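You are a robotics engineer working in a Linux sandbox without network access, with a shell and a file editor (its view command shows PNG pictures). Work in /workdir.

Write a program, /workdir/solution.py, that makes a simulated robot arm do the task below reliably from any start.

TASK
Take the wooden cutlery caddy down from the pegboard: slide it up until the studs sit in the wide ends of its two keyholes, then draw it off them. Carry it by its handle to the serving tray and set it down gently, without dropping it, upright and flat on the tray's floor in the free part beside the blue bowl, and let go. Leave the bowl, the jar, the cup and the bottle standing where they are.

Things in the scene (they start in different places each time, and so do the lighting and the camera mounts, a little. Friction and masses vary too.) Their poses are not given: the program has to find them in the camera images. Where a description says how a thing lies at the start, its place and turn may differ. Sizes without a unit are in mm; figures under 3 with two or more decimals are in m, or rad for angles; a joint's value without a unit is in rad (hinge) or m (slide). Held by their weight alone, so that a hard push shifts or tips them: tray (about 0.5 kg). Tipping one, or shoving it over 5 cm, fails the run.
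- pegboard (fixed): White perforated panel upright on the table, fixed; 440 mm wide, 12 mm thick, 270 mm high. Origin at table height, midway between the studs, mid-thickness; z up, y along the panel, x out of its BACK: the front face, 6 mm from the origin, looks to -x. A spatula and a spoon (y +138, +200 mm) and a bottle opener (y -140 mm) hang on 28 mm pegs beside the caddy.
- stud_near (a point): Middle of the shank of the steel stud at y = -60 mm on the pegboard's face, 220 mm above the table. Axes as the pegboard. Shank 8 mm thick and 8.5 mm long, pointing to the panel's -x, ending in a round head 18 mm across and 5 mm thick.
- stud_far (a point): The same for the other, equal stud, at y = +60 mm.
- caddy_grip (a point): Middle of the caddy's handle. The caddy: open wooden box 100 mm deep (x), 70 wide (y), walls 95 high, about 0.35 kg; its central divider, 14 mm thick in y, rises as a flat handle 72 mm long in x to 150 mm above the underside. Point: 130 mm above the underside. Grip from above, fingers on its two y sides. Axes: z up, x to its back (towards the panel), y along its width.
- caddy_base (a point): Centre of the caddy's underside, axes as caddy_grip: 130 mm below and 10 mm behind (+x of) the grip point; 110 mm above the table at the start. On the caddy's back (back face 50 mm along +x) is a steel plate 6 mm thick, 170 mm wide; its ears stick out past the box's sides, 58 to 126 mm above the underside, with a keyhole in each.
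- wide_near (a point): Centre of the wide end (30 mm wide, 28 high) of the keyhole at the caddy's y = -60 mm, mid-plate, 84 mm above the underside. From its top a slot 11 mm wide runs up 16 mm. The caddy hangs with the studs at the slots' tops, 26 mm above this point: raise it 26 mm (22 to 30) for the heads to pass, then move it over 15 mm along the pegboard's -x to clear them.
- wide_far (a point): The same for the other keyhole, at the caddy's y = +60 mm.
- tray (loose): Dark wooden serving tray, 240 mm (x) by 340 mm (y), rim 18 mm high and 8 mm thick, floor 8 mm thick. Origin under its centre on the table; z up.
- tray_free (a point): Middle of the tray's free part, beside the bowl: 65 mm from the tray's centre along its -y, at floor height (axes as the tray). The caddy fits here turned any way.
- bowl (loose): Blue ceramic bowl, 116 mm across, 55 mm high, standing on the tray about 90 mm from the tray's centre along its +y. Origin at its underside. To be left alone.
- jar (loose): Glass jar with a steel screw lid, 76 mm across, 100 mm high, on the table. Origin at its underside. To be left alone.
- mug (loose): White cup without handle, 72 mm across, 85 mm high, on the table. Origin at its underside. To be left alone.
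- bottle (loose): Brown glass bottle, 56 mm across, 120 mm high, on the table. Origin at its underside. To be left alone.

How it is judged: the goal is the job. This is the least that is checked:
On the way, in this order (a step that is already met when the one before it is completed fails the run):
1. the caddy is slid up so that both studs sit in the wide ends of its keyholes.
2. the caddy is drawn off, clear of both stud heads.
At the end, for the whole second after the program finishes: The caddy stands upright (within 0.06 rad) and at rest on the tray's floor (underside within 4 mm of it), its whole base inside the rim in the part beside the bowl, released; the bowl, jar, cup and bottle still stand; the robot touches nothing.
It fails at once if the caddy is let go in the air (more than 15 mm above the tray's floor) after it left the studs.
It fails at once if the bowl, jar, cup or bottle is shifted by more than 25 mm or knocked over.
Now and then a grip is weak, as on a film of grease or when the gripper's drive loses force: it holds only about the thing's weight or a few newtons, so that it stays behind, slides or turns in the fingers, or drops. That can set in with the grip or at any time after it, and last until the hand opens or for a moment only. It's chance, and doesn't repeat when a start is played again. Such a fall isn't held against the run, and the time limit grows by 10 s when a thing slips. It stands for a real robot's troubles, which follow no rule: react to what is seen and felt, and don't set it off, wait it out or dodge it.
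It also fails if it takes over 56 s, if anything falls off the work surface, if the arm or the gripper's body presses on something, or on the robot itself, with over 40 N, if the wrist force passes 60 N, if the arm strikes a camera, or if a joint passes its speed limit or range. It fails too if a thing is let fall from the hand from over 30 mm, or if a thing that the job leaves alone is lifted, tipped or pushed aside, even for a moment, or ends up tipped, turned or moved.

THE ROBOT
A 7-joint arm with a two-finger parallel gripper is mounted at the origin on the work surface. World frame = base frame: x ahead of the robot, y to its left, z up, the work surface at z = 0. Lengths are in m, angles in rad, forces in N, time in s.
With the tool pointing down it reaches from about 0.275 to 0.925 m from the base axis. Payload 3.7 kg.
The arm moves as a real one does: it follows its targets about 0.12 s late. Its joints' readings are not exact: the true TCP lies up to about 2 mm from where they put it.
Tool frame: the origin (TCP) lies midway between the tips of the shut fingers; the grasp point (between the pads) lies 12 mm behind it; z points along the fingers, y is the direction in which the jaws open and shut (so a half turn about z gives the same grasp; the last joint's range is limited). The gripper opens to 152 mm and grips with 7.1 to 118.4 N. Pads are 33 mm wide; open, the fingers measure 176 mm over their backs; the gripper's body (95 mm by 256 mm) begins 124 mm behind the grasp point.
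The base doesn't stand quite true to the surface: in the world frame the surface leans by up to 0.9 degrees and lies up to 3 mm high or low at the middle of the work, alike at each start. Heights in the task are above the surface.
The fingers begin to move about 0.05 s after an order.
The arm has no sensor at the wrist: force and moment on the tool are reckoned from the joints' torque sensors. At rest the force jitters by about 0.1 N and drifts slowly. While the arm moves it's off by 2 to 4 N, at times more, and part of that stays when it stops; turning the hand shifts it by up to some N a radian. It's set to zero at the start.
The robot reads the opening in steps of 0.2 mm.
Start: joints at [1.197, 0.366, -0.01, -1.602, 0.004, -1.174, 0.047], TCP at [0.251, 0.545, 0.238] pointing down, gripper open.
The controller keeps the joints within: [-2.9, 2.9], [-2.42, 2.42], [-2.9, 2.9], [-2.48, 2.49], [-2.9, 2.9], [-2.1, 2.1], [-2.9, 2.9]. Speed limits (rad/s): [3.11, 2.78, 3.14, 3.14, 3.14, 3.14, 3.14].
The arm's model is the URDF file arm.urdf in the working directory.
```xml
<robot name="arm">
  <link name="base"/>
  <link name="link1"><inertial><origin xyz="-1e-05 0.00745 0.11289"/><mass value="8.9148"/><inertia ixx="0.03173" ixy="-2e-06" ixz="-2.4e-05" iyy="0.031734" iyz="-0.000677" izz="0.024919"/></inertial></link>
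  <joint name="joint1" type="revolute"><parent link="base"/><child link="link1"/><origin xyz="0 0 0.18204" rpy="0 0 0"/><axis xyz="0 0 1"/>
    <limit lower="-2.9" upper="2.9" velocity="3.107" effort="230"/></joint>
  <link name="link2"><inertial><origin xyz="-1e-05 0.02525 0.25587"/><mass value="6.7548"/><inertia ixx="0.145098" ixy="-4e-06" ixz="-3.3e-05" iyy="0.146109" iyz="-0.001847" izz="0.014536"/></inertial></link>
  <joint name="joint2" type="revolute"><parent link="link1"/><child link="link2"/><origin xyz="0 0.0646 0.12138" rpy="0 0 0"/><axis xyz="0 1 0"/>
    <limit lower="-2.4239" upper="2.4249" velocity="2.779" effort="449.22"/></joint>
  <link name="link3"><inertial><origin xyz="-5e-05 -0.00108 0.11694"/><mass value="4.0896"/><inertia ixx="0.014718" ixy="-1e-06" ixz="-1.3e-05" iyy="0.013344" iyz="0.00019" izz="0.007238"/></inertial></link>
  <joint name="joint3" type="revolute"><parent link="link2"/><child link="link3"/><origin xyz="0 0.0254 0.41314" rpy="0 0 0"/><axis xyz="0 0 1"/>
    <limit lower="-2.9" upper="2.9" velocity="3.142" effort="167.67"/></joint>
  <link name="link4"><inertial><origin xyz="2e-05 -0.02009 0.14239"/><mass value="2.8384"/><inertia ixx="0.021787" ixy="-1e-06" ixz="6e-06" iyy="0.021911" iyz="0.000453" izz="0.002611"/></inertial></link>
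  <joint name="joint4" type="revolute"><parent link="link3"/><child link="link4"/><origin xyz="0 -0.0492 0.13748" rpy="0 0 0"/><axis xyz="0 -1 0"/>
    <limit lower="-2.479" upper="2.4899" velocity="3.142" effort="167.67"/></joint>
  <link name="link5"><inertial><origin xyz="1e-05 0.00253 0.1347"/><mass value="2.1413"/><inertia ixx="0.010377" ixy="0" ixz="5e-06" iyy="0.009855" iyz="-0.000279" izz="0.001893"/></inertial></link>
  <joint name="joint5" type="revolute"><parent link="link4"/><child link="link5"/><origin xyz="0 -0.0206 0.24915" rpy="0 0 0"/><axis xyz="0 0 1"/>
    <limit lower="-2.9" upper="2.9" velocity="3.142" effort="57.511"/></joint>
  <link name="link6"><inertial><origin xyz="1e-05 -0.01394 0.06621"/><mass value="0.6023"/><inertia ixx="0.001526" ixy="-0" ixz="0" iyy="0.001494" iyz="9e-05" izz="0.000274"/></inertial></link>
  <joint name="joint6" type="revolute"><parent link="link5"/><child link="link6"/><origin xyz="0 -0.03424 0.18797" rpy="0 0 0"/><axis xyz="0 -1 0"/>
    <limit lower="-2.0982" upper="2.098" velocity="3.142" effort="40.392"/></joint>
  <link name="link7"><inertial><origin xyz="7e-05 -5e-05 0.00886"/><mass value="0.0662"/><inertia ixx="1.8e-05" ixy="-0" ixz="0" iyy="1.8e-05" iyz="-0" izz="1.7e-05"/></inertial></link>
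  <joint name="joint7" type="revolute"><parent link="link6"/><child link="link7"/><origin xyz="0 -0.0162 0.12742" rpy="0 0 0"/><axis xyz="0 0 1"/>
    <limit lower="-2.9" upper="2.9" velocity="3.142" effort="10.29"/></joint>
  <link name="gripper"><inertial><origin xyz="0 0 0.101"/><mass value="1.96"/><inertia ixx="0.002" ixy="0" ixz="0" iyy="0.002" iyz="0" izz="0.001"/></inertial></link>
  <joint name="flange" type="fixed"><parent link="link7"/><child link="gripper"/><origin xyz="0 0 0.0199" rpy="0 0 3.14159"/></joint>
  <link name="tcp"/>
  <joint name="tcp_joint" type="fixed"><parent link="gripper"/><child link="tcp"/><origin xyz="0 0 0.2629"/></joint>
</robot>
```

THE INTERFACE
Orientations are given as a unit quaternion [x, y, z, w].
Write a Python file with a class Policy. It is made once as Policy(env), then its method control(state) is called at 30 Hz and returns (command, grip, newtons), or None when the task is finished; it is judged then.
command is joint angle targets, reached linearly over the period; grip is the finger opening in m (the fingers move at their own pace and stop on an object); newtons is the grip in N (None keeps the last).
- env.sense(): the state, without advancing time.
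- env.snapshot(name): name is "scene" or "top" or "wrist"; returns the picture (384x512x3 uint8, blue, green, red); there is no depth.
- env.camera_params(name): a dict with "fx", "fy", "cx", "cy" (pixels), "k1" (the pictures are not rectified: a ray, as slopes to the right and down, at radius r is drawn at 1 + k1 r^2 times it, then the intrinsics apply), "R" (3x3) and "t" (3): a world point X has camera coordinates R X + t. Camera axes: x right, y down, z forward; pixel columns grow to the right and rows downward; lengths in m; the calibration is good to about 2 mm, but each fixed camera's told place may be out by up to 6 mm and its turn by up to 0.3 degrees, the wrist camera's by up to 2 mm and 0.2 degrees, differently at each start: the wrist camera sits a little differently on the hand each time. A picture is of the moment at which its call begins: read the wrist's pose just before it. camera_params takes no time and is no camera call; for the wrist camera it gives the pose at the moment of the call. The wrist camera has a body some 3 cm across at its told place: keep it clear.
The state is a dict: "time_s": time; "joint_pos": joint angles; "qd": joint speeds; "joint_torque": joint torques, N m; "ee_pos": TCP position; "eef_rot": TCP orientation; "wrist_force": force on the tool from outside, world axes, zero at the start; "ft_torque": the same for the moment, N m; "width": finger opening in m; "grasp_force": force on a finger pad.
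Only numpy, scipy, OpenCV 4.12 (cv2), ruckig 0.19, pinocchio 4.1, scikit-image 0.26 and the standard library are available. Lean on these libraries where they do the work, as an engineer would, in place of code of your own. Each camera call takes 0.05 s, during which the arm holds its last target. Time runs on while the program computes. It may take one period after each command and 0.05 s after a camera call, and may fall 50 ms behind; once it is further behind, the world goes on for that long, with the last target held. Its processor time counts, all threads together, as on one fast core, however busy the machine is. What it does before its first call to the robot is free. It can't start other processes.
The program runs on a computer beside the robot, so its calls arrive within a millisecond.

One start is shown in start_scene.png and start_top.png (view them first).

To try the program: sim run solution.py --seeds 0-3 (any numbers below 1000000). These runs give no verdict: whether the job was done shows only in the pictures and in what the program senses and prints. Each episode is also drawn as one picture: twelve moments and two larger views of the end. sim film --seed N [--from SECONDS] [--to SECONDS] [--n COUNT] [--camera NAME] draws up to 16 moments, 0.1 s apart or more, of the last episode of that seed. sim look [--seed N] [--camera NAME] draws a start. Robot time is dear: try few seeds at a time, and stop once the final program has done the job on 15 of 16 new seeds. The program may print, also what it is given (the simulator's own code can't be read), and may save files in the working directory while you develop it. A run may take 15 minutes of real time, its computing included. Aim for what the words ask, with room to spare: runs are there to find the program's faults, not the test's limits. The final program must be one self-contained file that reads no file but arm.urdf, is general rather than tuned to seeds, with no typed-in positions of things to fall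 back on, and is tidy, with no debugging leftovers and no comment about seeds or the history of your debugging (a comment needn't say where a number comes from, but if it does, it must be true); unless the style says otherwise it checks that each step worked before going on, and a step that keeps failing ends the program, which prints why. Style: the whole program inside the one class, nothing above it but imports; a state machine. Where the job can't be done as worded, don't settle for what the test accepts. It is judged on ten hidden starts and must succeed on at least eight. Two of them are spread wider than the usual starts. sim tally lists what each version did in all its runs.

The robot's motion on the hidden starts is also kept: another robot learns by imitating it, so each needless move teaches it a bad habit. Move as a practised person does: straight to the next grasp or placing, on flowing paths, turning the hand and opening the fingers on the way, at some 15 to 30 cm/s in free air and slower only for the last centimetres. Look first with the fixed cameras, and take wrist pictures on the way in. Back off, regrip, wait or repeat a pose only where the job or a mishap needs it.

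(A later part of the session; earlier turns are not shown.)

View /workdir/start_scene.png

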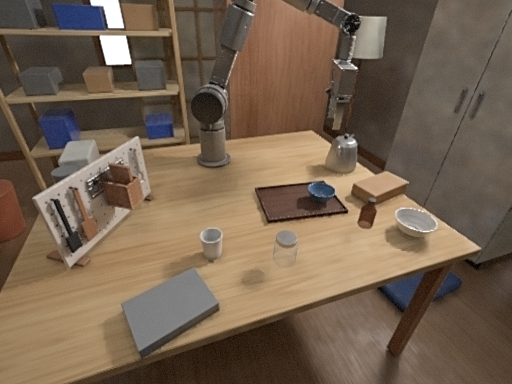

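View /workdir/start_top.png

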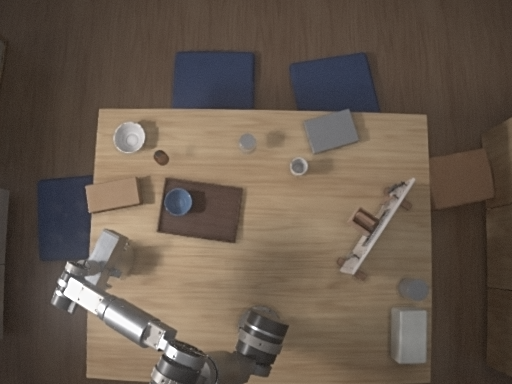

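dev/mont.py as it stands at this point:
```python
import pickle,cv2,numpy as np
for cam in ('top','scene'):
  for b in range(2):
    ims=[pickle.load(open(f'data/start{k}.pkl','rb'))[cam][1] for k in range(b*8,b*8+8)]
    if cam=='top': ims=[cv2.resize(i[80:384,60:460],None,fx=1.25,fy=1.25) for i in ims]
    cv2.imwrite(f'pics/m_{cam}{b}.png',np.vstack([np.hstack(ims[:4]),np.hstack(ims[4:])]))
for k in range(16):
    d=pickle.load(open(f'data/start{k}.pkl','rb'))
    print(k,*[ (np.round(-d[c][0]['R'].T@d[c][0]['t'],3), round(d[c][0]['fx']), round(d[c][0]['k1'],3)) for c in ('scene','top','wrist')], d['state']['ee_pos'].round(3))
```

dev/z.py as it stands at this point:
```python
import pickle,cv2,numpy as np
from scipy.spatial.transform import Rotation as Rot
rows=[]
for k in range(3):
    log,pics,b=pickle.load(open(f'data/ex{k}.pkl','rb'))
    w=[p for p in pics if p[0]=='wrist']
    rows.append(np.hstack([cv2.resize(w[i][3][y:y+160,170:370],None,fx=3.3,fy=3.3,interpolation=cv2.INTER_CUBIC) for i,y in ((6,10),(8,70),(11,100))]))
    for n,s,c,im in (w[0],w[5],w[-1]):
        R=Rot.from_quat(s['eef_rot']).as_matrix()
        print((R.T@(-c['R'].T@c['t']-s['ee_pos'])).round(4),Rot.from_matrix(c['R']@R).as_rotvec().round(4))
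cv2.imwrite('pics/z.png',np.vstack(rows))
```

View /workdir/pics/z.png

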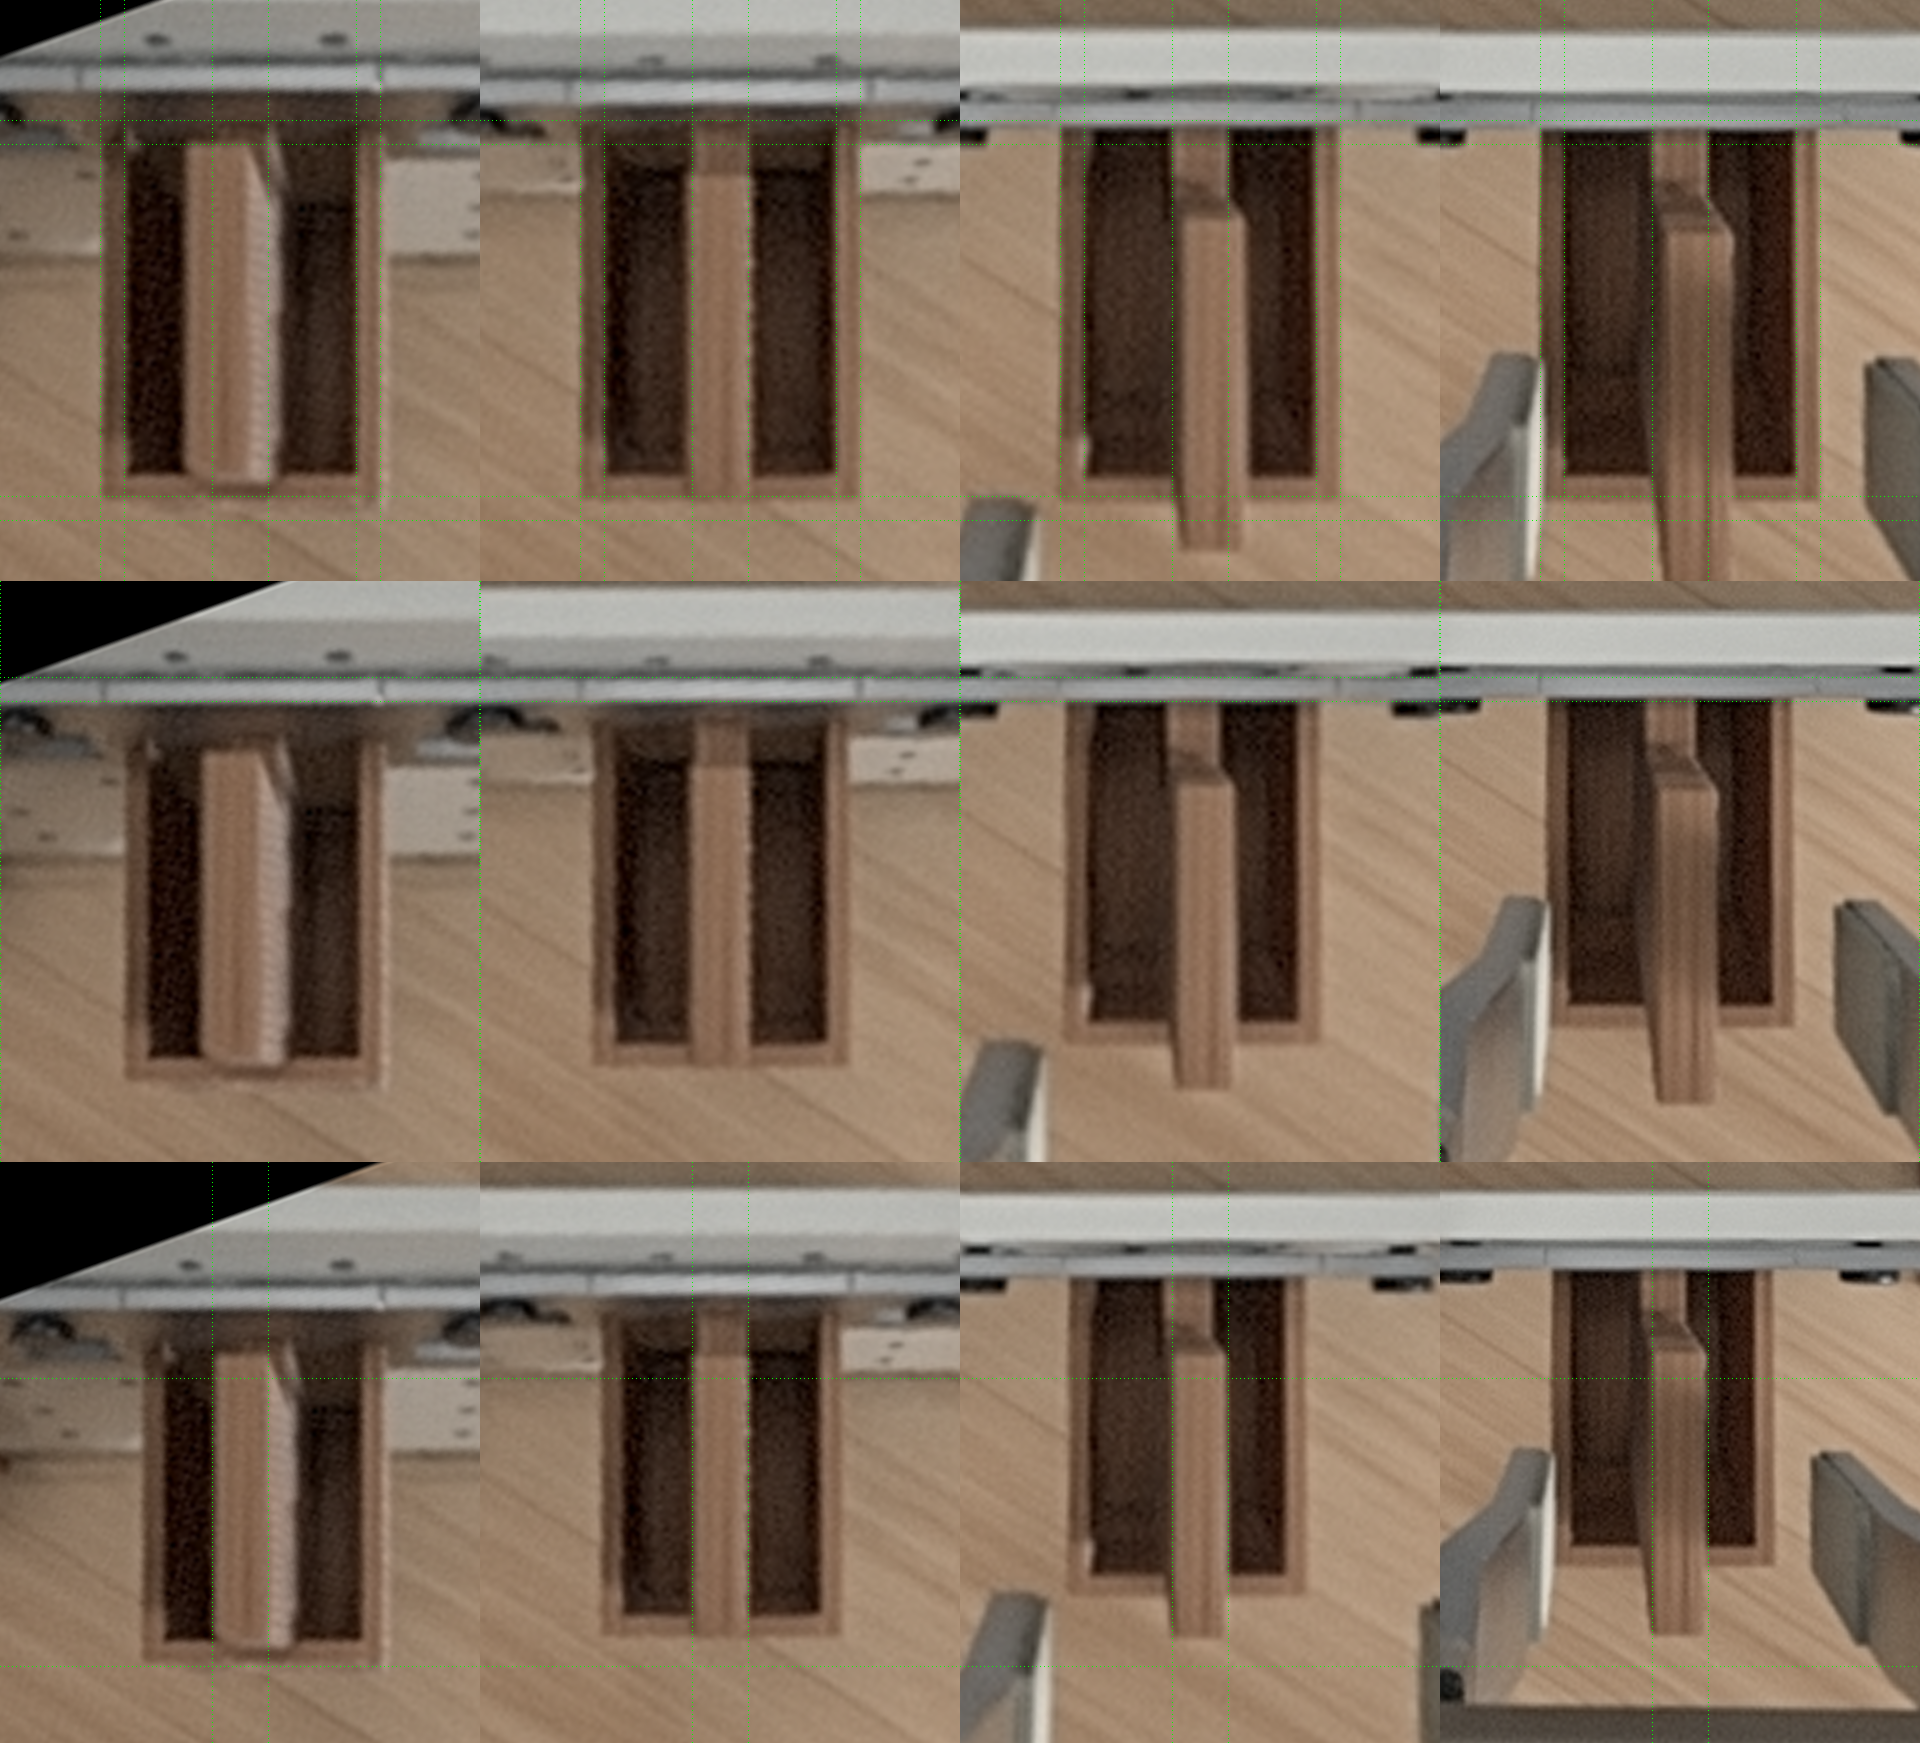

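```bash
cd /workdir; cat > solution.py <<'E'
import itertools

import cv2
import numpy as np
import pinocchio as pin
import ruckig
from scipy.interpolate import BSpline
from scipy.ndimage import uniform_filter1d
from scipy.spatial.transform import Rotation


class Policy:
    PERIOD = 1 / 30
    LAG = 0.12
    FLIP = np.diag([1.0, -1.0, -1.0])

    BOARD = np.array([[-6, -200, 0], [6, 240, 270]]) / 1000
    BOX = np.array([[-50, -35, 0], [50, 35, 95]]) / 1000
    HANDLE = np.array([[-46, -7, 95], [26, 7, 150]]) / 1000
    PLATE = np.array([[44, -85, 58], [50, 85, 126]]) / 1000
    POCKETS = np.array([[[-44, 7, 95], [44, 29, 95]], [[-44, -29, 95], [44, -7, 95]]]) / 1000
    TRAY = np.array([[-120, -170, 0], [120, 170, 18]]) / 1000
    TRAY_FREE = np.array([0, -0.065, 0.008])
    LIFT = 0.026

    OPEN = 0.06
    FIRM = 50.0

    def __init__(self, env):
        cv2.setNumThreads(1)
        self.env = env
        self.rng = np.random.default_rng(0)
        self.model = pin.buildModelFromUrdf("arm.urdf")
        self.data = self.model.createData()
        self.tcp = self.model.getFrameId("tcp")

        self.hanging = self._frame(-0.0145, 0, 0.22, pitch=-0.042) * self._frame(-0.044, 0, -0.11)
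        self.grip = self._frame(0, 0, 0.113)
        identity = self._frame()
        caddy = [self.BOX, self.HANDLE, self.PLATE]
        self.caddy_shape = self._shape([(identity, caddy, self.POCKETS, 0.007)], (0, 0, 0.12))
        self.rack_shape = self._shape([(identity, [self.BOARD], [], 0.016),
                                       (self.hanging, caddy, self.POCKETS, 0.01)], (-0.03, 0, 0.24))
        self.tray_shape = self._shape([(identity, [self.TRAY], [], 0.02)], (0, 0, 0))

        self.opening, self.newtons = None, self.FIRM
        self.state, self.steps = "survey", None

    def control(self, state):
        self.now = state
        while self.state != "done":
            if self.steps is None:
                self.steps = getattr(self, "_" + self.state)()
            try:
                next(self.steps)
                return self.joints.copy(), self.opening, self.newtons
            except StopIteration as end:
                self.state, self.steps = end.value, None
        return None

    def _give_up(self, why):
        print(f"Stopped in state '{self.state}': {why}")
        return "done"

    # ------------------------------------------------------------------ states

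    def _survey(self):
        self.joints = np.array(self.now["joint_pos"])
        self.opening = self.now["width"]
        self.target = self._pose(self._hand(), 0.0)
        for _ in range(3):
            top, scene = self._look("top"), self._look("scene")
            self.board, self.tray = self._find_board(top, scene), self._find_tray(top)
            if self.board is not None and self.tray is not None:
                return "approach"
            yield
        return self._give_up("the pegboard or the tray was not found")

    def _approach(self):
        self.caddy = self.board * self.hanging
        goal = self._reachable(self.caddy * self.grip)
        up = np.array([0, 0, 1.0, 0, 0, 0])
        front = -np.r_[self.board.rotation[:, 0], 0, 0, 0]
        swing = self.target + 0.4 * (goal - self.target) + 0.1 * up
        swing[:2] *= np.hypot(*goal[:2]) / np.hypot(*swing[:2])
        self._plan([swing, goal + 0.12 * up + 0.12 * front, goal + 0.11 * up, goal + 0.05 * up, goal],
                   cruise=0.28, arrive=(0.06, 0.015))
        self.opening = self.OPEN
        marks, doubt = [0.14, 0.075, 0.03], 1.0
        while self._advance():
            yield
            if marks and self.remaining < marks[0]:
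                marks.pop(0)
                view = self._look("wrist")
                sigma = [0.008 * doubt, 0.008 * doubt, 0.003, 0.004, 0.004, 0.015 * doubt]
                board, match = self._fit(self.rack_shape, self.board, sigma, view)
                if match > 0.4:
                    self.board, doubt = board, 0.25
                    self.caddy = self.board * self.hanging
                    self._aim(self.caddy * self.grip)
        return "grasp"

    def _grasp(self):
        self.opening, self.newtons = 0.0, 15.0
        for _ in range(45):
            yield
            if self.now["grasp_force"] > 5:
                break
        self.newtons = self.FIRM
        yield from self._wait(0.2)
        view = self._look("wrist")
        self.held = view["hand"].inverse() * self.caddy
        self._see_held(view)
        return "slide_up"

    def _see_held(self, view):
        pose, match = self._fit(self.caddy_shape, view["hand"] * self.held, [0.004, 0.001, 0.006, 0.005, 0.04, 0.005],
                                view, [(self.board, [self.BOARD])])
        self.held = view["hand"].inverse() * pose

    def _slide_up(self):
        self._plan([self.target + np.r_[self.board.rotation @ [-0.0005, 0, self.LIFT], 0, 0, 0]], cruise=0.06)
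        while self._advance():
            yield
        yield from self._wait(0.1)
        self._see_held(self._look("wrist"))
        return "carry"

    def _carry(self):
        up = np.array([0, 0, 1.0, 0, 0, 0])
        front = -np.r_[self.board.rotation[:, 0], 0, 0, 0]
        spot = self.tray * self._frame(*self.TRAY_FREE, yaw=-np.pi / 2)
        goal = self._reachable(spot * self.held.inverse())
        self._plan([self.target + 0.03 * front, self.target + 0.08 * front, goal + 0.16 * up, goal + 0.06 * up, goal - 0.012 * up],
                   cruise=0.25, leave=(0.05, 0.012), arrive=(0.02, 0.022))
        marks = [0.3, 0.1, 0.04]
        forces = []
        while self._advance():
            yield
            if marks and self.remaining < marks[0]:
                marks.pop(0)
                self._see_held(self._look("wrist"))
            if self.remaining < 0.03:
                forces.append(self.now["wrist_force"][2])
                if forces[-1] - np.median(forces) > 4:
                    break
        self._command(self._pose(self._hand(), self.target[3]))
        yield from self._wait(0.2)
        return "release"

    def _release(self):
        self.opening = self.OPEN
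        yield from self._wait(0.25)
        self._plan([self.target + [0, 0, 0.07, 0, 0, 0]], cruise=0.2)
        while self._advance():
            yield
        yield from self._wait(0.1)
        self._look("wrist")
        return "done"

    # ------------------------------------------------------------------ motion

    @staticmethod
    def _frame(x=0.0, y=0.0, z=0.0, yaw=0.0, pitch=0.0, roll=0.0):
        return pin.SE3(pin.rpy.rpyToMatrix(roll, pitch, yaw), np.array([x, y, z], float))

    @staticmethod
    def _pose(frame, near):
        roll, pitch, yaw = pin.rpy.matrixToRpy(frame.rotation)
        return np.r_[frame.translation, near + (yaw - near + np.pi) % (2 * np.pi) - np.pi, pitch, roll]

    def _reachable(self, frame):
        return self._pose(frame, np.arctan2(frame.translation[1], frame.translation[0]))

    def _hand(self):
        return pin.SE3(Rotation.from_quat(self.now["eef_rot"]).as_matrix() @ self.FLIP, np.array(self.now["ee_pos"]))

    def _solve(self, pose, joints):
        frame = self._frame(*pose)
        for _ in range(4):
            jacobian = pin.computeFrameJacobian(self.model, self.data, joints, self.tcp, pin.LOCAL_WORLD_ALIGNED)
            tool = pin.updateFramePlacement(self.model, self.data, self.tcp)
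            error = np.r_[frame.translation - tool.translation, pin.log3(frame.rotation @ self.FLIP @ tool.rotation.T)]
            jacobian[:, 2] = 0
            joints = joints + jacobian.T @ np.linalg.solve(jacobian @ jacobian.T + 1e-5 * np.eye(6), error)
        return joints

    def _command(self, pose):
        self.target = pose
        self.joints = self._solve(pose, self.joints)

    def _wait(self, seconds):
        for _ in range(round(seconds / self.PERIOD)):
            yield

    def _plan(self, points, cruise, leave=None, arrive=None):
        points = np.array([self.target, *points])
        degree = min(3, len(points) - 1)
        knots = np.r_[np.zeros(degree), np.linspace(0, 1, len(points) - degree + 1), np.ones(degree)]
        path = BSpline(knots, points, degree)(np.linspace(0, 1, 400))
        moves = np.diff(path, axis=0)
        steps = np.maximum(np.linalg.norm(moves[:, :3], axis=1), 0.2 * np.linalg.norm(moves[:, 3:], axis=1)) + 1e-9
        along = np.r_[0, steps.cumsum()]
        bend = np.linalg.norm(np.diff(moves[:, :3] / steps[:, None], axis=0), axis=1) / steps[1:]
        limit = np.r_[0, np.minimum(cruise, np.sqrt(0.7 / (bend + 1e-6))), 0]
        for zone, distance in ((leave, along), (arrive, along[-1] - along)):
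            if zone:
                limit = np.where(distance < zone[1], np.minimum(limit, zone[0]), limit)
        speed = np.sqrt((limit ** 2 + 2 * 0.6 * np.abs(along[:, None] - along)).min(1))
        times = np.r_[0, (2 * steps / (speed[1:] + speed[:-1])).cumsum()]
        ticks = np.arange(-self.PERIOD, times[-1] + 3 * self.PERIOD, self.PERIOD)
        progress = uniform_filter1d(np.interp(ticks, times, along), 5, mode="nearest")
        self.route = np.column_stack([np.interp(progress, along, column) for column in (*path.T, along[-1] - along)])
        self.tick, self.remaining = 0, along[-1]
        self.trim = ruckig.InputParameter(6)
        self.trim.max_velocity = [0.15] * 3 + [0.6] * 3
        self.trim.max_acceleration = [0.6] * 3 + [2.5] * 3
        self.trim.max_jerk = [6.0] * 3 + [25.0] * 3
        self.trimmer, self.trimmed = ruckig.Ruckig(6, self.PERIOD), ruckig.OutputParameter(6)

    def _aim(self, frame):
        end = self.route[-1, :6]
        self.trim.target_position = list(self._pose(frame, end[3]) - end)

    def _advance(self):
        settled = np.allclose(self.trim.current_position, self.trim.target_position, atol=1e-5)
        if self.tick >= len(self.route) and settled:
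            return False
        self.trimmer.update(self.trim, self.trimmed)
        self.trimmed.pass_to_input(self.trim)
        row = self.route[min(self.tick, len(self.route) - 1)]
        self.tick += 1
        self.remaining = row[6]
        self._command(row[:6] + self.trim.current_position)
        return True

    # ------------------------------------------------------------------ vision

    def _look(self, name):
        self.now = self.env.sense()
        view = dict(self.env.camera_params(name), blockers=[])
        view["picture"] = self.env.snapshot(name)
        view["image"] = cv2.LUT(view["picture"], np.log(np.arange(256, dtype=np.float32) + 15))
        if name == "wrist":
            half = self.now["width"] / 2
            finger = np.array([[[-0.018, half - 0.001, -0.001], [0.018, half + 0.015, 0.05]],
                               [[-0.018, half, 0.03], [0.018, half + 0.035, 0.14]]])
            body = [[[-0.0475, -0.135, 0.18], [0.0475, 0.135, 0.22]], [[-0.022, -0.135, 0.11], [0.022, 0.135, 0.22]]]
            view["hand"] = self._hand()
            view["blockers"] = [(view["hand"], np.sort([*finger, *(finger * [1, -1, 1]), *body], axis=1))]
        return view

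    @staticmethod
    def _apply(frame, points):
        return points @ frame.rotation.T + frame.translation

    @staticmethod
    def _project(view, points):
        local = points @ view["R"].T + view["t"]
        slope = local[..., :2] / np.maximum(local[..., 2:], 0.01)
        radius2 = np.minimum(slope[..., :1] ** 2 + slope[..., 1:] ** 2, 1.5)
        return slope * (1 + view["k1"] * radius2) * [view["fx"], view["fy"]] + [view["cx"], view["cy"]]

    def _overhead(self, view, height, cell):
        ground = np.stack(np.meshgrid(np.arange(0.05, 1.0, cell), np.arange(-0.85, 0.85, cell), height, indexing="ij"), -1)[:, :, 0]
        pixels = self._project(view, ground).astype(np.float32)
        return ground, cv2.remap(view["picture"], pixels, None, cv2.INTER_LINEAR).astype(np.float32)

    def _sweep(self, feature, ground, marks, weights):
        cell = ground[1, 0, 0] - ground[0, 0, 0]
        half = int(np.linalg.norm(marks, axis=1).max() / cell) + 2
        found = []
        for yaw in np.radians(np.arange(0, 180, 5)):
            kernel = np.zeros((2 * half + 1,) * 2, np.float32)
            cells = np.rint(marks @ self._frame(yaw=yaw).rotation[:2, :2].T / cell).astype(int) + half
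            np.add.at(kernel, tuple(cells.T), weights)
            _, score, _, (column, row) = cv2.minMaxLoc(cv2.filter2D(feature, -1, kernel))
            found.append((score, *ground[row, column, :2], yaw))
        return sorted(found, reverse=True)

    def _find_board(self, top, scene):
        ground, flat = self._overhead(top, self.BOARD[1, 2], 0.004)
        white = np.clip(2 * flat.min(-1) - flat.max(-1), 0, None)
        ridge = np.clip(cv2.morphologyEx(white, cv2.MORPH_TOPHAT, np.ones((11, 11))), 0, 40)
        ridge = cv2.blur(ridge, (3, 3))[::2, ::2]
        line = np.linspace(-0.22, 0.22, 56)
        marks = np.array([(x, y) for x in (0, -0.04, 0.04) for y in line])
        weights = np.repeat([1, -0.5, -0.5], len(line)) / len(line)
        places, fits = [], []
        for _, x, y, yaw in self._sweep(ridge, ground[::2, ::2], marks, weights):
            if len(places) < 2 and all(np.hypot(x - a, y - b) > 0.2 for a, b, _ in places):
                places.append((x, y, yaw))
        for (x, y, yaw), turn in itertools.product(places, (0, np.pi)):
            guess = self._frame(x, y, 0, yaw + turn) * self._frame(y=-self.BOARD[:, 1].mean())
            pose, match = self._fit(self.rack_shape, guess, [0.008, 0.015, 0, 0, 0, 0.04], scene)
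            above, match_above = self._fit(self.rack_shape, pose, [0.006, 0.006, 0, 0, 0, 0.01], top)
            fits.append((match + match_above, pin.SE3.Interpolate(pose, above, 0.5)))
        match, pose = max(fits, key=lambda fit: fit[0])
        return pose if match > 0.7 else None

    def _find_tray(self, top):
        ground, flat = self._overhead(top, self.TRAY[1, 2], 0.008)
        rim = self.tray_shape["points"][self.tray_shape["points"][:, 2] == self.TRAY[1, 2], :2]
        size = self.TRAY[1, :2]
        marks = np.r_[rim * (size + 0.016) / size, rim * (size - 0.012) / size]
        weights = np.repeat([1, -1], len(rim)) / len(rim)
        contrast, x, y, yaw = self._sweep(np.log(flat[..., 1] + 15), ground, marks, weights)[0]
        pose, match = self._fit(self.tray_shape, self._frame(x, y, 0, yaw), [0.005, 0.005, 0, 0, 0, 0.04], top)
        local = self._apply(pose.inverse(), ground)
        blue = (np.abs(local[..., :2]) < size).all(-1) & (flat[..., 0] > 1.1 * flat[..., 2])
        if contrast < 0.2 or blue.sum() < 30:
            return None
        return pose * self._frame(yaw=0 if local[blue, 1].mean() > 0 else np.pi)

    def _shape(self, parts, pivot):
        rows = []
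        for frame, solids, openings, spacing in parts:
            for low, high in [*solids, *openings]:
                for axis in np.flatnonzero(high > low):
                    count = max(2, round((high[axis] - low[axis]) / spacing))
                    ticks = [np.unique(pair) for pair in zip(low, high)]
                    ticks[axis] = np.linspace(low[axis], high[axis], count + 2)[1:-1]
                    for point in map(np.array, itertools.product(*ticks)):
                        inward = np.sign((low + high) / 2 - point) * (np.arange(3) != axis) * (high == low).any()
                        rows.append([frame.act(point), frame.rotation[:, axis], frame.rotation @ inward])
        points, along, dark = np.array(rows).transpose(1, 0, 2)
        return {"points": points, "along": along, "dark": dark, "pivot": np.array(pivot),
                "solids": [(frame, solids) for frame, solids, _, _ in parts]}

    def _visible(self, shape, pose, view, blockers=()):
        points = self._apply(pose, shape["points"])
        pixels = self._project(view, points)
        seen = ((pixels > 3) & (pixels < np.array(view["image"].shape[1::-1]) - 4)).all(1)
        own = [(pose * frame, solids) for frame, solids in shape["solids"]]
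        for frame, solids in [*own, *view["blockers"], *blockers]:
            solids = np.asarray(solids)
            eye = frame.actInv(-view["R"].T @ view["t"])
            rays = self._apply(frame.inverse(), points) - eye + 1e-9
            near = (solids[:, None, 0] + 3e-4 - eye) / rays
            far = (solids[:, None, 1] - 3e-4 - eye) / rays
            enter, leave = np.minimum(near, far).max(-1), np.maximum(near, far).min(-1)
            seen &= ~((enter < leave) & (enter < 1) & (leave > 0)).any(0)
        return seen

    def _edge_profiles(self, shape, seen, pose, view, reach):
        points = shape["points"][seen]
        axes = np.broadcast_to(np.eye(3)[:, None], (3, *points.shape))
        moves = np.array([shape["along"][seen], shape["dark"][seen], *axes, *np.cross(axes, points - shape["pivot"])])
        pixels = self._project(view, self._apply(pose, points))
        rates = (self._project(view, self._apply(pose, points + 1e-4 * moves)) - pixels) / 1e-4
        length = np.linalg.norm(rates[0], axis=1) + 1e-9
        tangent = rates[0] / length[:, None]
        normal = tangent[:, ::-1] * [1, -1]
        across = (rates * normal).sum(-1)
        lines = pixels[:, None] + np.arange(-reach - 0.5, reach + 0.75, 0.5)[:, None] * normal[:, None]
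        colours = sum(cv2.remap(view["image"], (lines + side * tangent[:, None]).astype(np.float32), None,
                                cv2.INTER_LINEAR, borderMode=cv2.BORDER_REPLICATE) for side in (-1.5, 0, 1.5)) / 3
        change = colours[:, 2:] - colours[:, :-2]
        contrast = np.linalg.norm(change, axis=-1) * (change[..., 1] * across[1, :, None] <= 0)
        return contrast / (contrast + 0.12), across[2:].T, length / length.sum()

    def _fit(self, shape, guess, sigma, view, blockers=()):
        sigma, pivot = np.array(sigma), shape["pivot"]
        total = np.zeros(6)

        def current():
            turn = pin.exp3(total[3:] * sigma[3:])
            return guess * pin.SE3(turn, total[:3] * sigma[:3] + pivot - turn @ pivot)

        for spread, reach, count in ((1.0, 30, 1500), (0.25, 10, 400)):
            seen = self._visible(shape, current(), view, blockers)
            if seen.sum() < 25:
                return guess, 0.0
            strength, jacobian, share = self._edge_profiles(shape, seen, current(), view, reach)
            centres = np.arange(len(strength)) * strength.shape[1] + 2 * reach
            best = np.zeros((1, 6))
            for blur, size in ((3.0, count), (1.5, 360), (1.0, 360)):
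                trials = np.r_[best, np.resize(best, (size, 6)) + spread * self.rng.normal(size=(size, 6))]
                index = np.rint(np.clip(2 * (trials * sigma) @ jacobian.T, -2 * reach, 2 * reach)).astype(int)
                score = cv2.GaussianBlur(strength, (0, 1), blur).ravel()[centres + index] @ share
                best = trials[np.argsort(0.001 * ((total + trials) ** 2).sum(1) - score)[:12]]
                spread *= 0.4
            total += best[0]
        for _ in range(3):
            strength, jacobian, share = self._edge_profiles(shape, seen, current(), view, 2)
            jacobian = jacobian * sigma
            peak = strength[:, 1:-1].argmax(1) + 1
            before, at, after = (strength[np.arange(len(peak)), peak + k] for k in (-1, 0, 1))
            found = (at >= before) & (at >= after) & (at > 0.3)
            shift = (peak - 4 + 0.5 * found * (after - before) / np.maximum(2 * at - before - after, 1e-6)) / 2
            weight = found * at * share * len(share) / (1 + (shift / 0.6) ** 2)
            total += np.linalg.solve(jacobian.T @ (weight[:, None] * jacobian) + np.eye(6),
                                     jacobian.T @ (weight * shift) - total)
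        return current(), float(share @ (found & (np.abs(shift) < 0.8)))
E
cat > dev/off.py <<'E'
import sys,pickle,time,os; sys.path.insert(0,'/workdir'); os.chdir('/workdir')
from solution import *
np.set_printoptions(precision=1,suppress=True,linewidth=220)
class Env:
    def sense(s): return s.s
    def camera_params(s,n): return s.c
    def snapshot(s,n): return s.im
E_=Env(); P=Policy(E_)
def view(n,s,c,im):
    E_.s,E_.c,E_.im=s,c,im; return P._look(n)
def draw(view,items,box=None,z=3):
    im=cv2.resize(view['picture'],None,fx=z,fy=z,interpolation=cv2.INTER_CUBIC)
    for shape,pose,bl,col in items:
        p=shape['points'][P._visible(shape,pose,view,bl)]
        for u in P._project(view,P._apply(pose,p)): cv2.circle(im,tuple(np.rint(((u+.5)*z-.5)*8).astype(int)),8,col,-1,cv2.LINE_AA,3)
    return im if box is None else im[box[0]*z:box[1]*z,box[2]*z:box[3]*z]
def vec(T): return np.r_[T.translation*1000,np.degrees(pin.rpy.matrixToRpy(T.rotation))[::-1]]
def grid(ims,n):
    ims=list(ims)
    while len(ims)%n: ims.append(ims[0]*0)
    return np.vstack([np.hstack(ims[i:i+n]) for i in range(0,len(ims),n)])
E
cat > dev/t3.py <<'E'
from off import *
f=P._fit; ms=[]
def g(*a):
    r=f(*a); ms.append(round(r[1],2)); return r
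P._fit=g
ims=[]
for k in range(16):
    d=pickle.load(open(f'data/start{k}.pkl','rb')); ms.clear()
    top=view('top',d['state'],*d['top']); sc=view('scene',d['state'],*d['scene'])
    t=time.process_time(); B=P._find_board(top,sc); t1=time.process_time(); T=P._find_tray(top)
    print(k,vec(B),vec(T),ms,round(t1-t,2),round(time.process_time()-t1,2))
    ims.append(draw(top,[(P.rack_shape,B,[],(0,0,255)),(P.tray_shape,T,[],(0,255,0))],(140,300,140,440),2))
cv2.imwrite('pics/z.png',grid(ims,3))
for k in range(3):
    log,pics,_=pickle.load(open(f'data/ex{k}.pkl','rb'))
    B=P._find_board(view(*pics[0]),view(*pics[1])); print(vec(B*P.hanging*P.grip))
    for p in [p for p in pics if p[0]=='wrist'][5:]:
        t=time.process_time(); v=view(*p); b,m=f(P.rack_shape,B,[.008,.008,.003,.004,.004,.015],v); t=time.process_time()-t
        c,m2=f(P.caddy_shape,b*P.hanging,[.002,.002,.003,.01,.02,.01],v,[(b,[P.BOARD])])
        print('  ',vec(b*P.hanging*P.grip),round(m,2),vec(c*P.grip),round(m2,2),round(t,3))
E
OMP_NUM_THREADS=1 python dev/t3.py
```

View /workdir/pics/z.png

```text
0 [ 446.3 -467.     0.  -149.9    0.     0. ] [429.3 204.3   0.  -14.6   0.    0. ] [0.53, 0.43, 0.51, 0.6, 0.41, 0.17, 0.47, 0.21, 0.88] 0.19 0.06
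1 [ 397.6 -407.3    0.    58.    -0.     0. ] [504.2  56.9   0.    0.7  -0.    0. ] [0.6, 0.45, 0.48, 0.52, 0.23, 0.21, 0.18, 0.19, 0.93] 0.18 0.06
2 [ 486.6 -352.2    0.  -146.9    0.     0. ] [562.8 177.9   0.  -10.    0.    0. ] [0.45, 0.42, 0.4, 0.66, 0.35, 0.24, 0.18, 0.32, 0.95] 0.16 0.06
3 [ 377.  -416.5    0.  -132.9    0.     0. ] [569.7 152.8   0.    0.4  -0.    0. ] [0.51, 0.42, 0.45, 0.61, 0.27, 0.13, 0.18, 0.24, 0.95] 0.17 0.06
4 [ 513.3 -351.4    0.  -147.6    0.     0. ] [490.8 101.5   0.   -0.8   0.    0. ] [0.42, 0.23, 0.48, 0.67, 0.19, 0.19, 0.16, 0.18, 0.89] 0.18 0.06
5 [ 427.5 -453.7    0.  -141.6    0.     0. ] [419.5 249.7   0.   -8.1   0.    0. ] [0.61, 0.37, 0.48, 0.66, 0.22, 0.13, 0.17, 0.17, 0.74] 0.17 0.06
6 [ 474.9 -430.9    0.  -138.2    0.     0. ] [450.3 195.9   0.   10.3  -0.    0. ] [0.47, 0.36, 0.59, 0.62, 0.22, 0.18, 0.21, 0.25, 0.96] 0.18 0.06
7 [ 368.9 -325.     0.  -142.9    0.     0. ] [462.5 222.8   0.   -6.2   0.    0. ] [0.56, 0.43, 0.43, 0.63, 0.28, 0.17, 0.15, 0.18, 0.96] 0.17 0.06
8 [ 483.4 -369.2    0.    53.4   -0.     0. ] [560.1  41.6   0.   -7.4   0.    0. ] [0.63, 0.42, 0.49, 0.56, 0.31, 0.15, 0.23, 0.21, 0.97] 0.17 0.06
9 [ 419.6 -328.1    0.  -126.8    0.     0. ] [506.7  33.1   0.  -12.9   0.    0. ] [0.6, 0.38, 0.42, 0.6, 0.29, 0.21, 0.17, 0.13, 1.0] 0.17 0.06
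10 [ 472.2 -500.     0.    34.8   -0.     0. ] [557.9 241.6   0.   -4.8   0.    0. ] [0.64, 0.41, 0.41, 0.61, 0.29, 0.12, 0.16, 0.26, 0.98] 0.17 0.06
11 [ 369.9 -335.3    0.  -148.7    0.     0. ] [410.8  72.7   0.    0.7  -0.    0. ] [0.63, 0.45, 0.5, 0.66, 0.25, 0.14, 0.16, 0.16, 1.0] 0.17 0.06
12 [ 486.5 -417.8    0.  -144.7    0.     0. ] [434.9 237.7   0.    1.2  -0.    0. ] [0.63, 0.44, 0.54, 0.65, 0.26, 0.23, 0.26, 0.22, 0.7] 0.17 0.06
13 [ 533.7 -347.     0.  -142.2    0.     0. ] [547.  280.5   0.    8.6  -0.    0. ] [0.56, 0.41, 0.46, 0.64, 0.3, 0.21, 0.27, 0.21, 0.66] 0.17 0.06
14 [ 469.4 -372.2    0.  -124.     0.     0. ] [551.1 192.3   0.  -12.2   0.    0. ] [0.58, 0.4, 0.46, 0.6, 0.19, 0.15, 0.15, 0.16, 0.94] 0.17 0.06
15 [ 433.2 -440.7    0.  -148.4    0.     0. ] [417.9 109.7   0.   10.   -0.    0. ] [0.66, 0.42, 0.43, 0.65, 0.33, 0.3, 0.21, 0.22, 0.89] 0.18 0.06
[ 366.8 -457.1  221.1   58.    -2.4    0. ]
   [ 372.4 -462.6  218.2   57.8   -2.2   -0. ] 0.77 [ 372.4 -462.6  218.2   57.8   -2.2   -0. ] 0.0 0.006
   [ 368.2 -460.6  215.7   58.1   -2.3    0. ] 0.61 [ 368.5 -458.   213.7   58.1   -2.5    0. ] 0.1 0.008
   [ 376.4 -463.8  222.5   58.3   -2.5   -0. ] 0.33 [ 377.6 -462.9  221.9   58.    -2.3   -0. ] 0.24 0.009
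   [ 366.4 -459.4  219.4   58.2   -2.6   -0. ] 0.35 [ 367.1 -460.4  219.5   58.    -2.6    0. ] 0.24 0.011
   [ 365.4 -459.4  219.8   58.3   -2.4   -0. ] 0.38 [ 365.1 -458.9  219.8   58.2   -2.4    0. ] 0.19 0.01
   [ 367.4 -461.5  219.6   58.2   -2.3   -0. ] 0.37 [ 367.5 -461.1  219.4   57.9   -2.3   -0.1] 0.22 0.01
   [ 363.9 -459.4  217.7   58.1   -2.1    0. ] 0.36 [ 363.2 -458.8  217.2   57.7   -1.9    0. ] 0.22 0.009
[ 497.6 -437.5  221.1 -149.8   -2.4    0. ]
   [ 500.7 -436.6  215.8 -148.8   -2.4   -0. ] 0.72 [ 500.3 -437.4  213.1 -148.5   -1.9    0.1] 0.74 0.011
   [ 500.8 -436.5  215.9 -148.6   -2.2   -0. ] 0.84 [ 500.5 -437.   214.4 -148.5   -1.5    0.4] 0.89 0.011
   [ 500.9 -436.7  216.  -148.6   -2.2    0.1] 0.74 [ 500.7 -436.8  213.8 -148.5   -1.2    0.4] 0.79 0.012
   [ 500.6 -437.   218.4 -148.6   -2.6    0. ] 0.6 [ 501.  -436.8  214.6 -148.3   -0.4    0.5] 0.84 0.012
   [ 500.4 -437.2  218.3 -148.6   -2.4    0.1] 0.73 [ 500.3 -437.2  216.7 -148.6   -2.2    0.5] 0.72 0.01
   [ 500.3 -437.5  216.5 -148.6   -2.4    0.1] 0.77 [ 500.4 -437.4  216.  -148.6   -2.     0.4] 0.75 0.01
   [ 500.1 -437.9  216.6 -148.6   -2.4    0. ] 0.75 [ 500.2 -437.7  216.1 -148.5   -2.     0.1] 0.75 0.009
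[ 535.5 -320.3  221.1 -146.9   -2.4    0. ]
   [ 528.9 -320.5  214.9 -147.1   -2.6   -0.1] 0.74 [ 528.6 -321.   213.1 -147.    -2.5   -0.3] 0.79 0.011
   [ 529.6 -320.3  215.3 -146.8   -2.4   -0.1] 0.81 [ 529.3 -320.5  213.9 -146.7   -1.7    0.1] 0.85 0.011
   [ 530.2 -320.3  216.2 -146.7   -2.2    0.1] 0.61 [ 529.8 -320.3  214.1 -146.5   -1.4    0.8] 0.73 0.012
   [ 530.1 -320.   217.4 -146.6   -2.4    0.1] 0.61 [ 530.  -319.9  215.7 -146.6   -1.6    0.6] 0.75 0.012
   [ 530.2 -320.3  217.5 -146.5   -2.3    0. ] 0.65 [ 530.  -320.5  216.3 -146.5   -2.3    0.4] 0.56 0.01
   [ 530.3 -320.5  216.7 -146.6   -2.4    0. ] 0.62 [ 530.3 -320.4  215.5 -146.6   -1.8    0.3] 0.67 0.009
   [ 530.1 -321.   216.4 -146.6   -2.4    0. ] 0.69 [ 530.3 -320.8  215.6 -146.6   -1.8    0.1] 0.73 0.009
```

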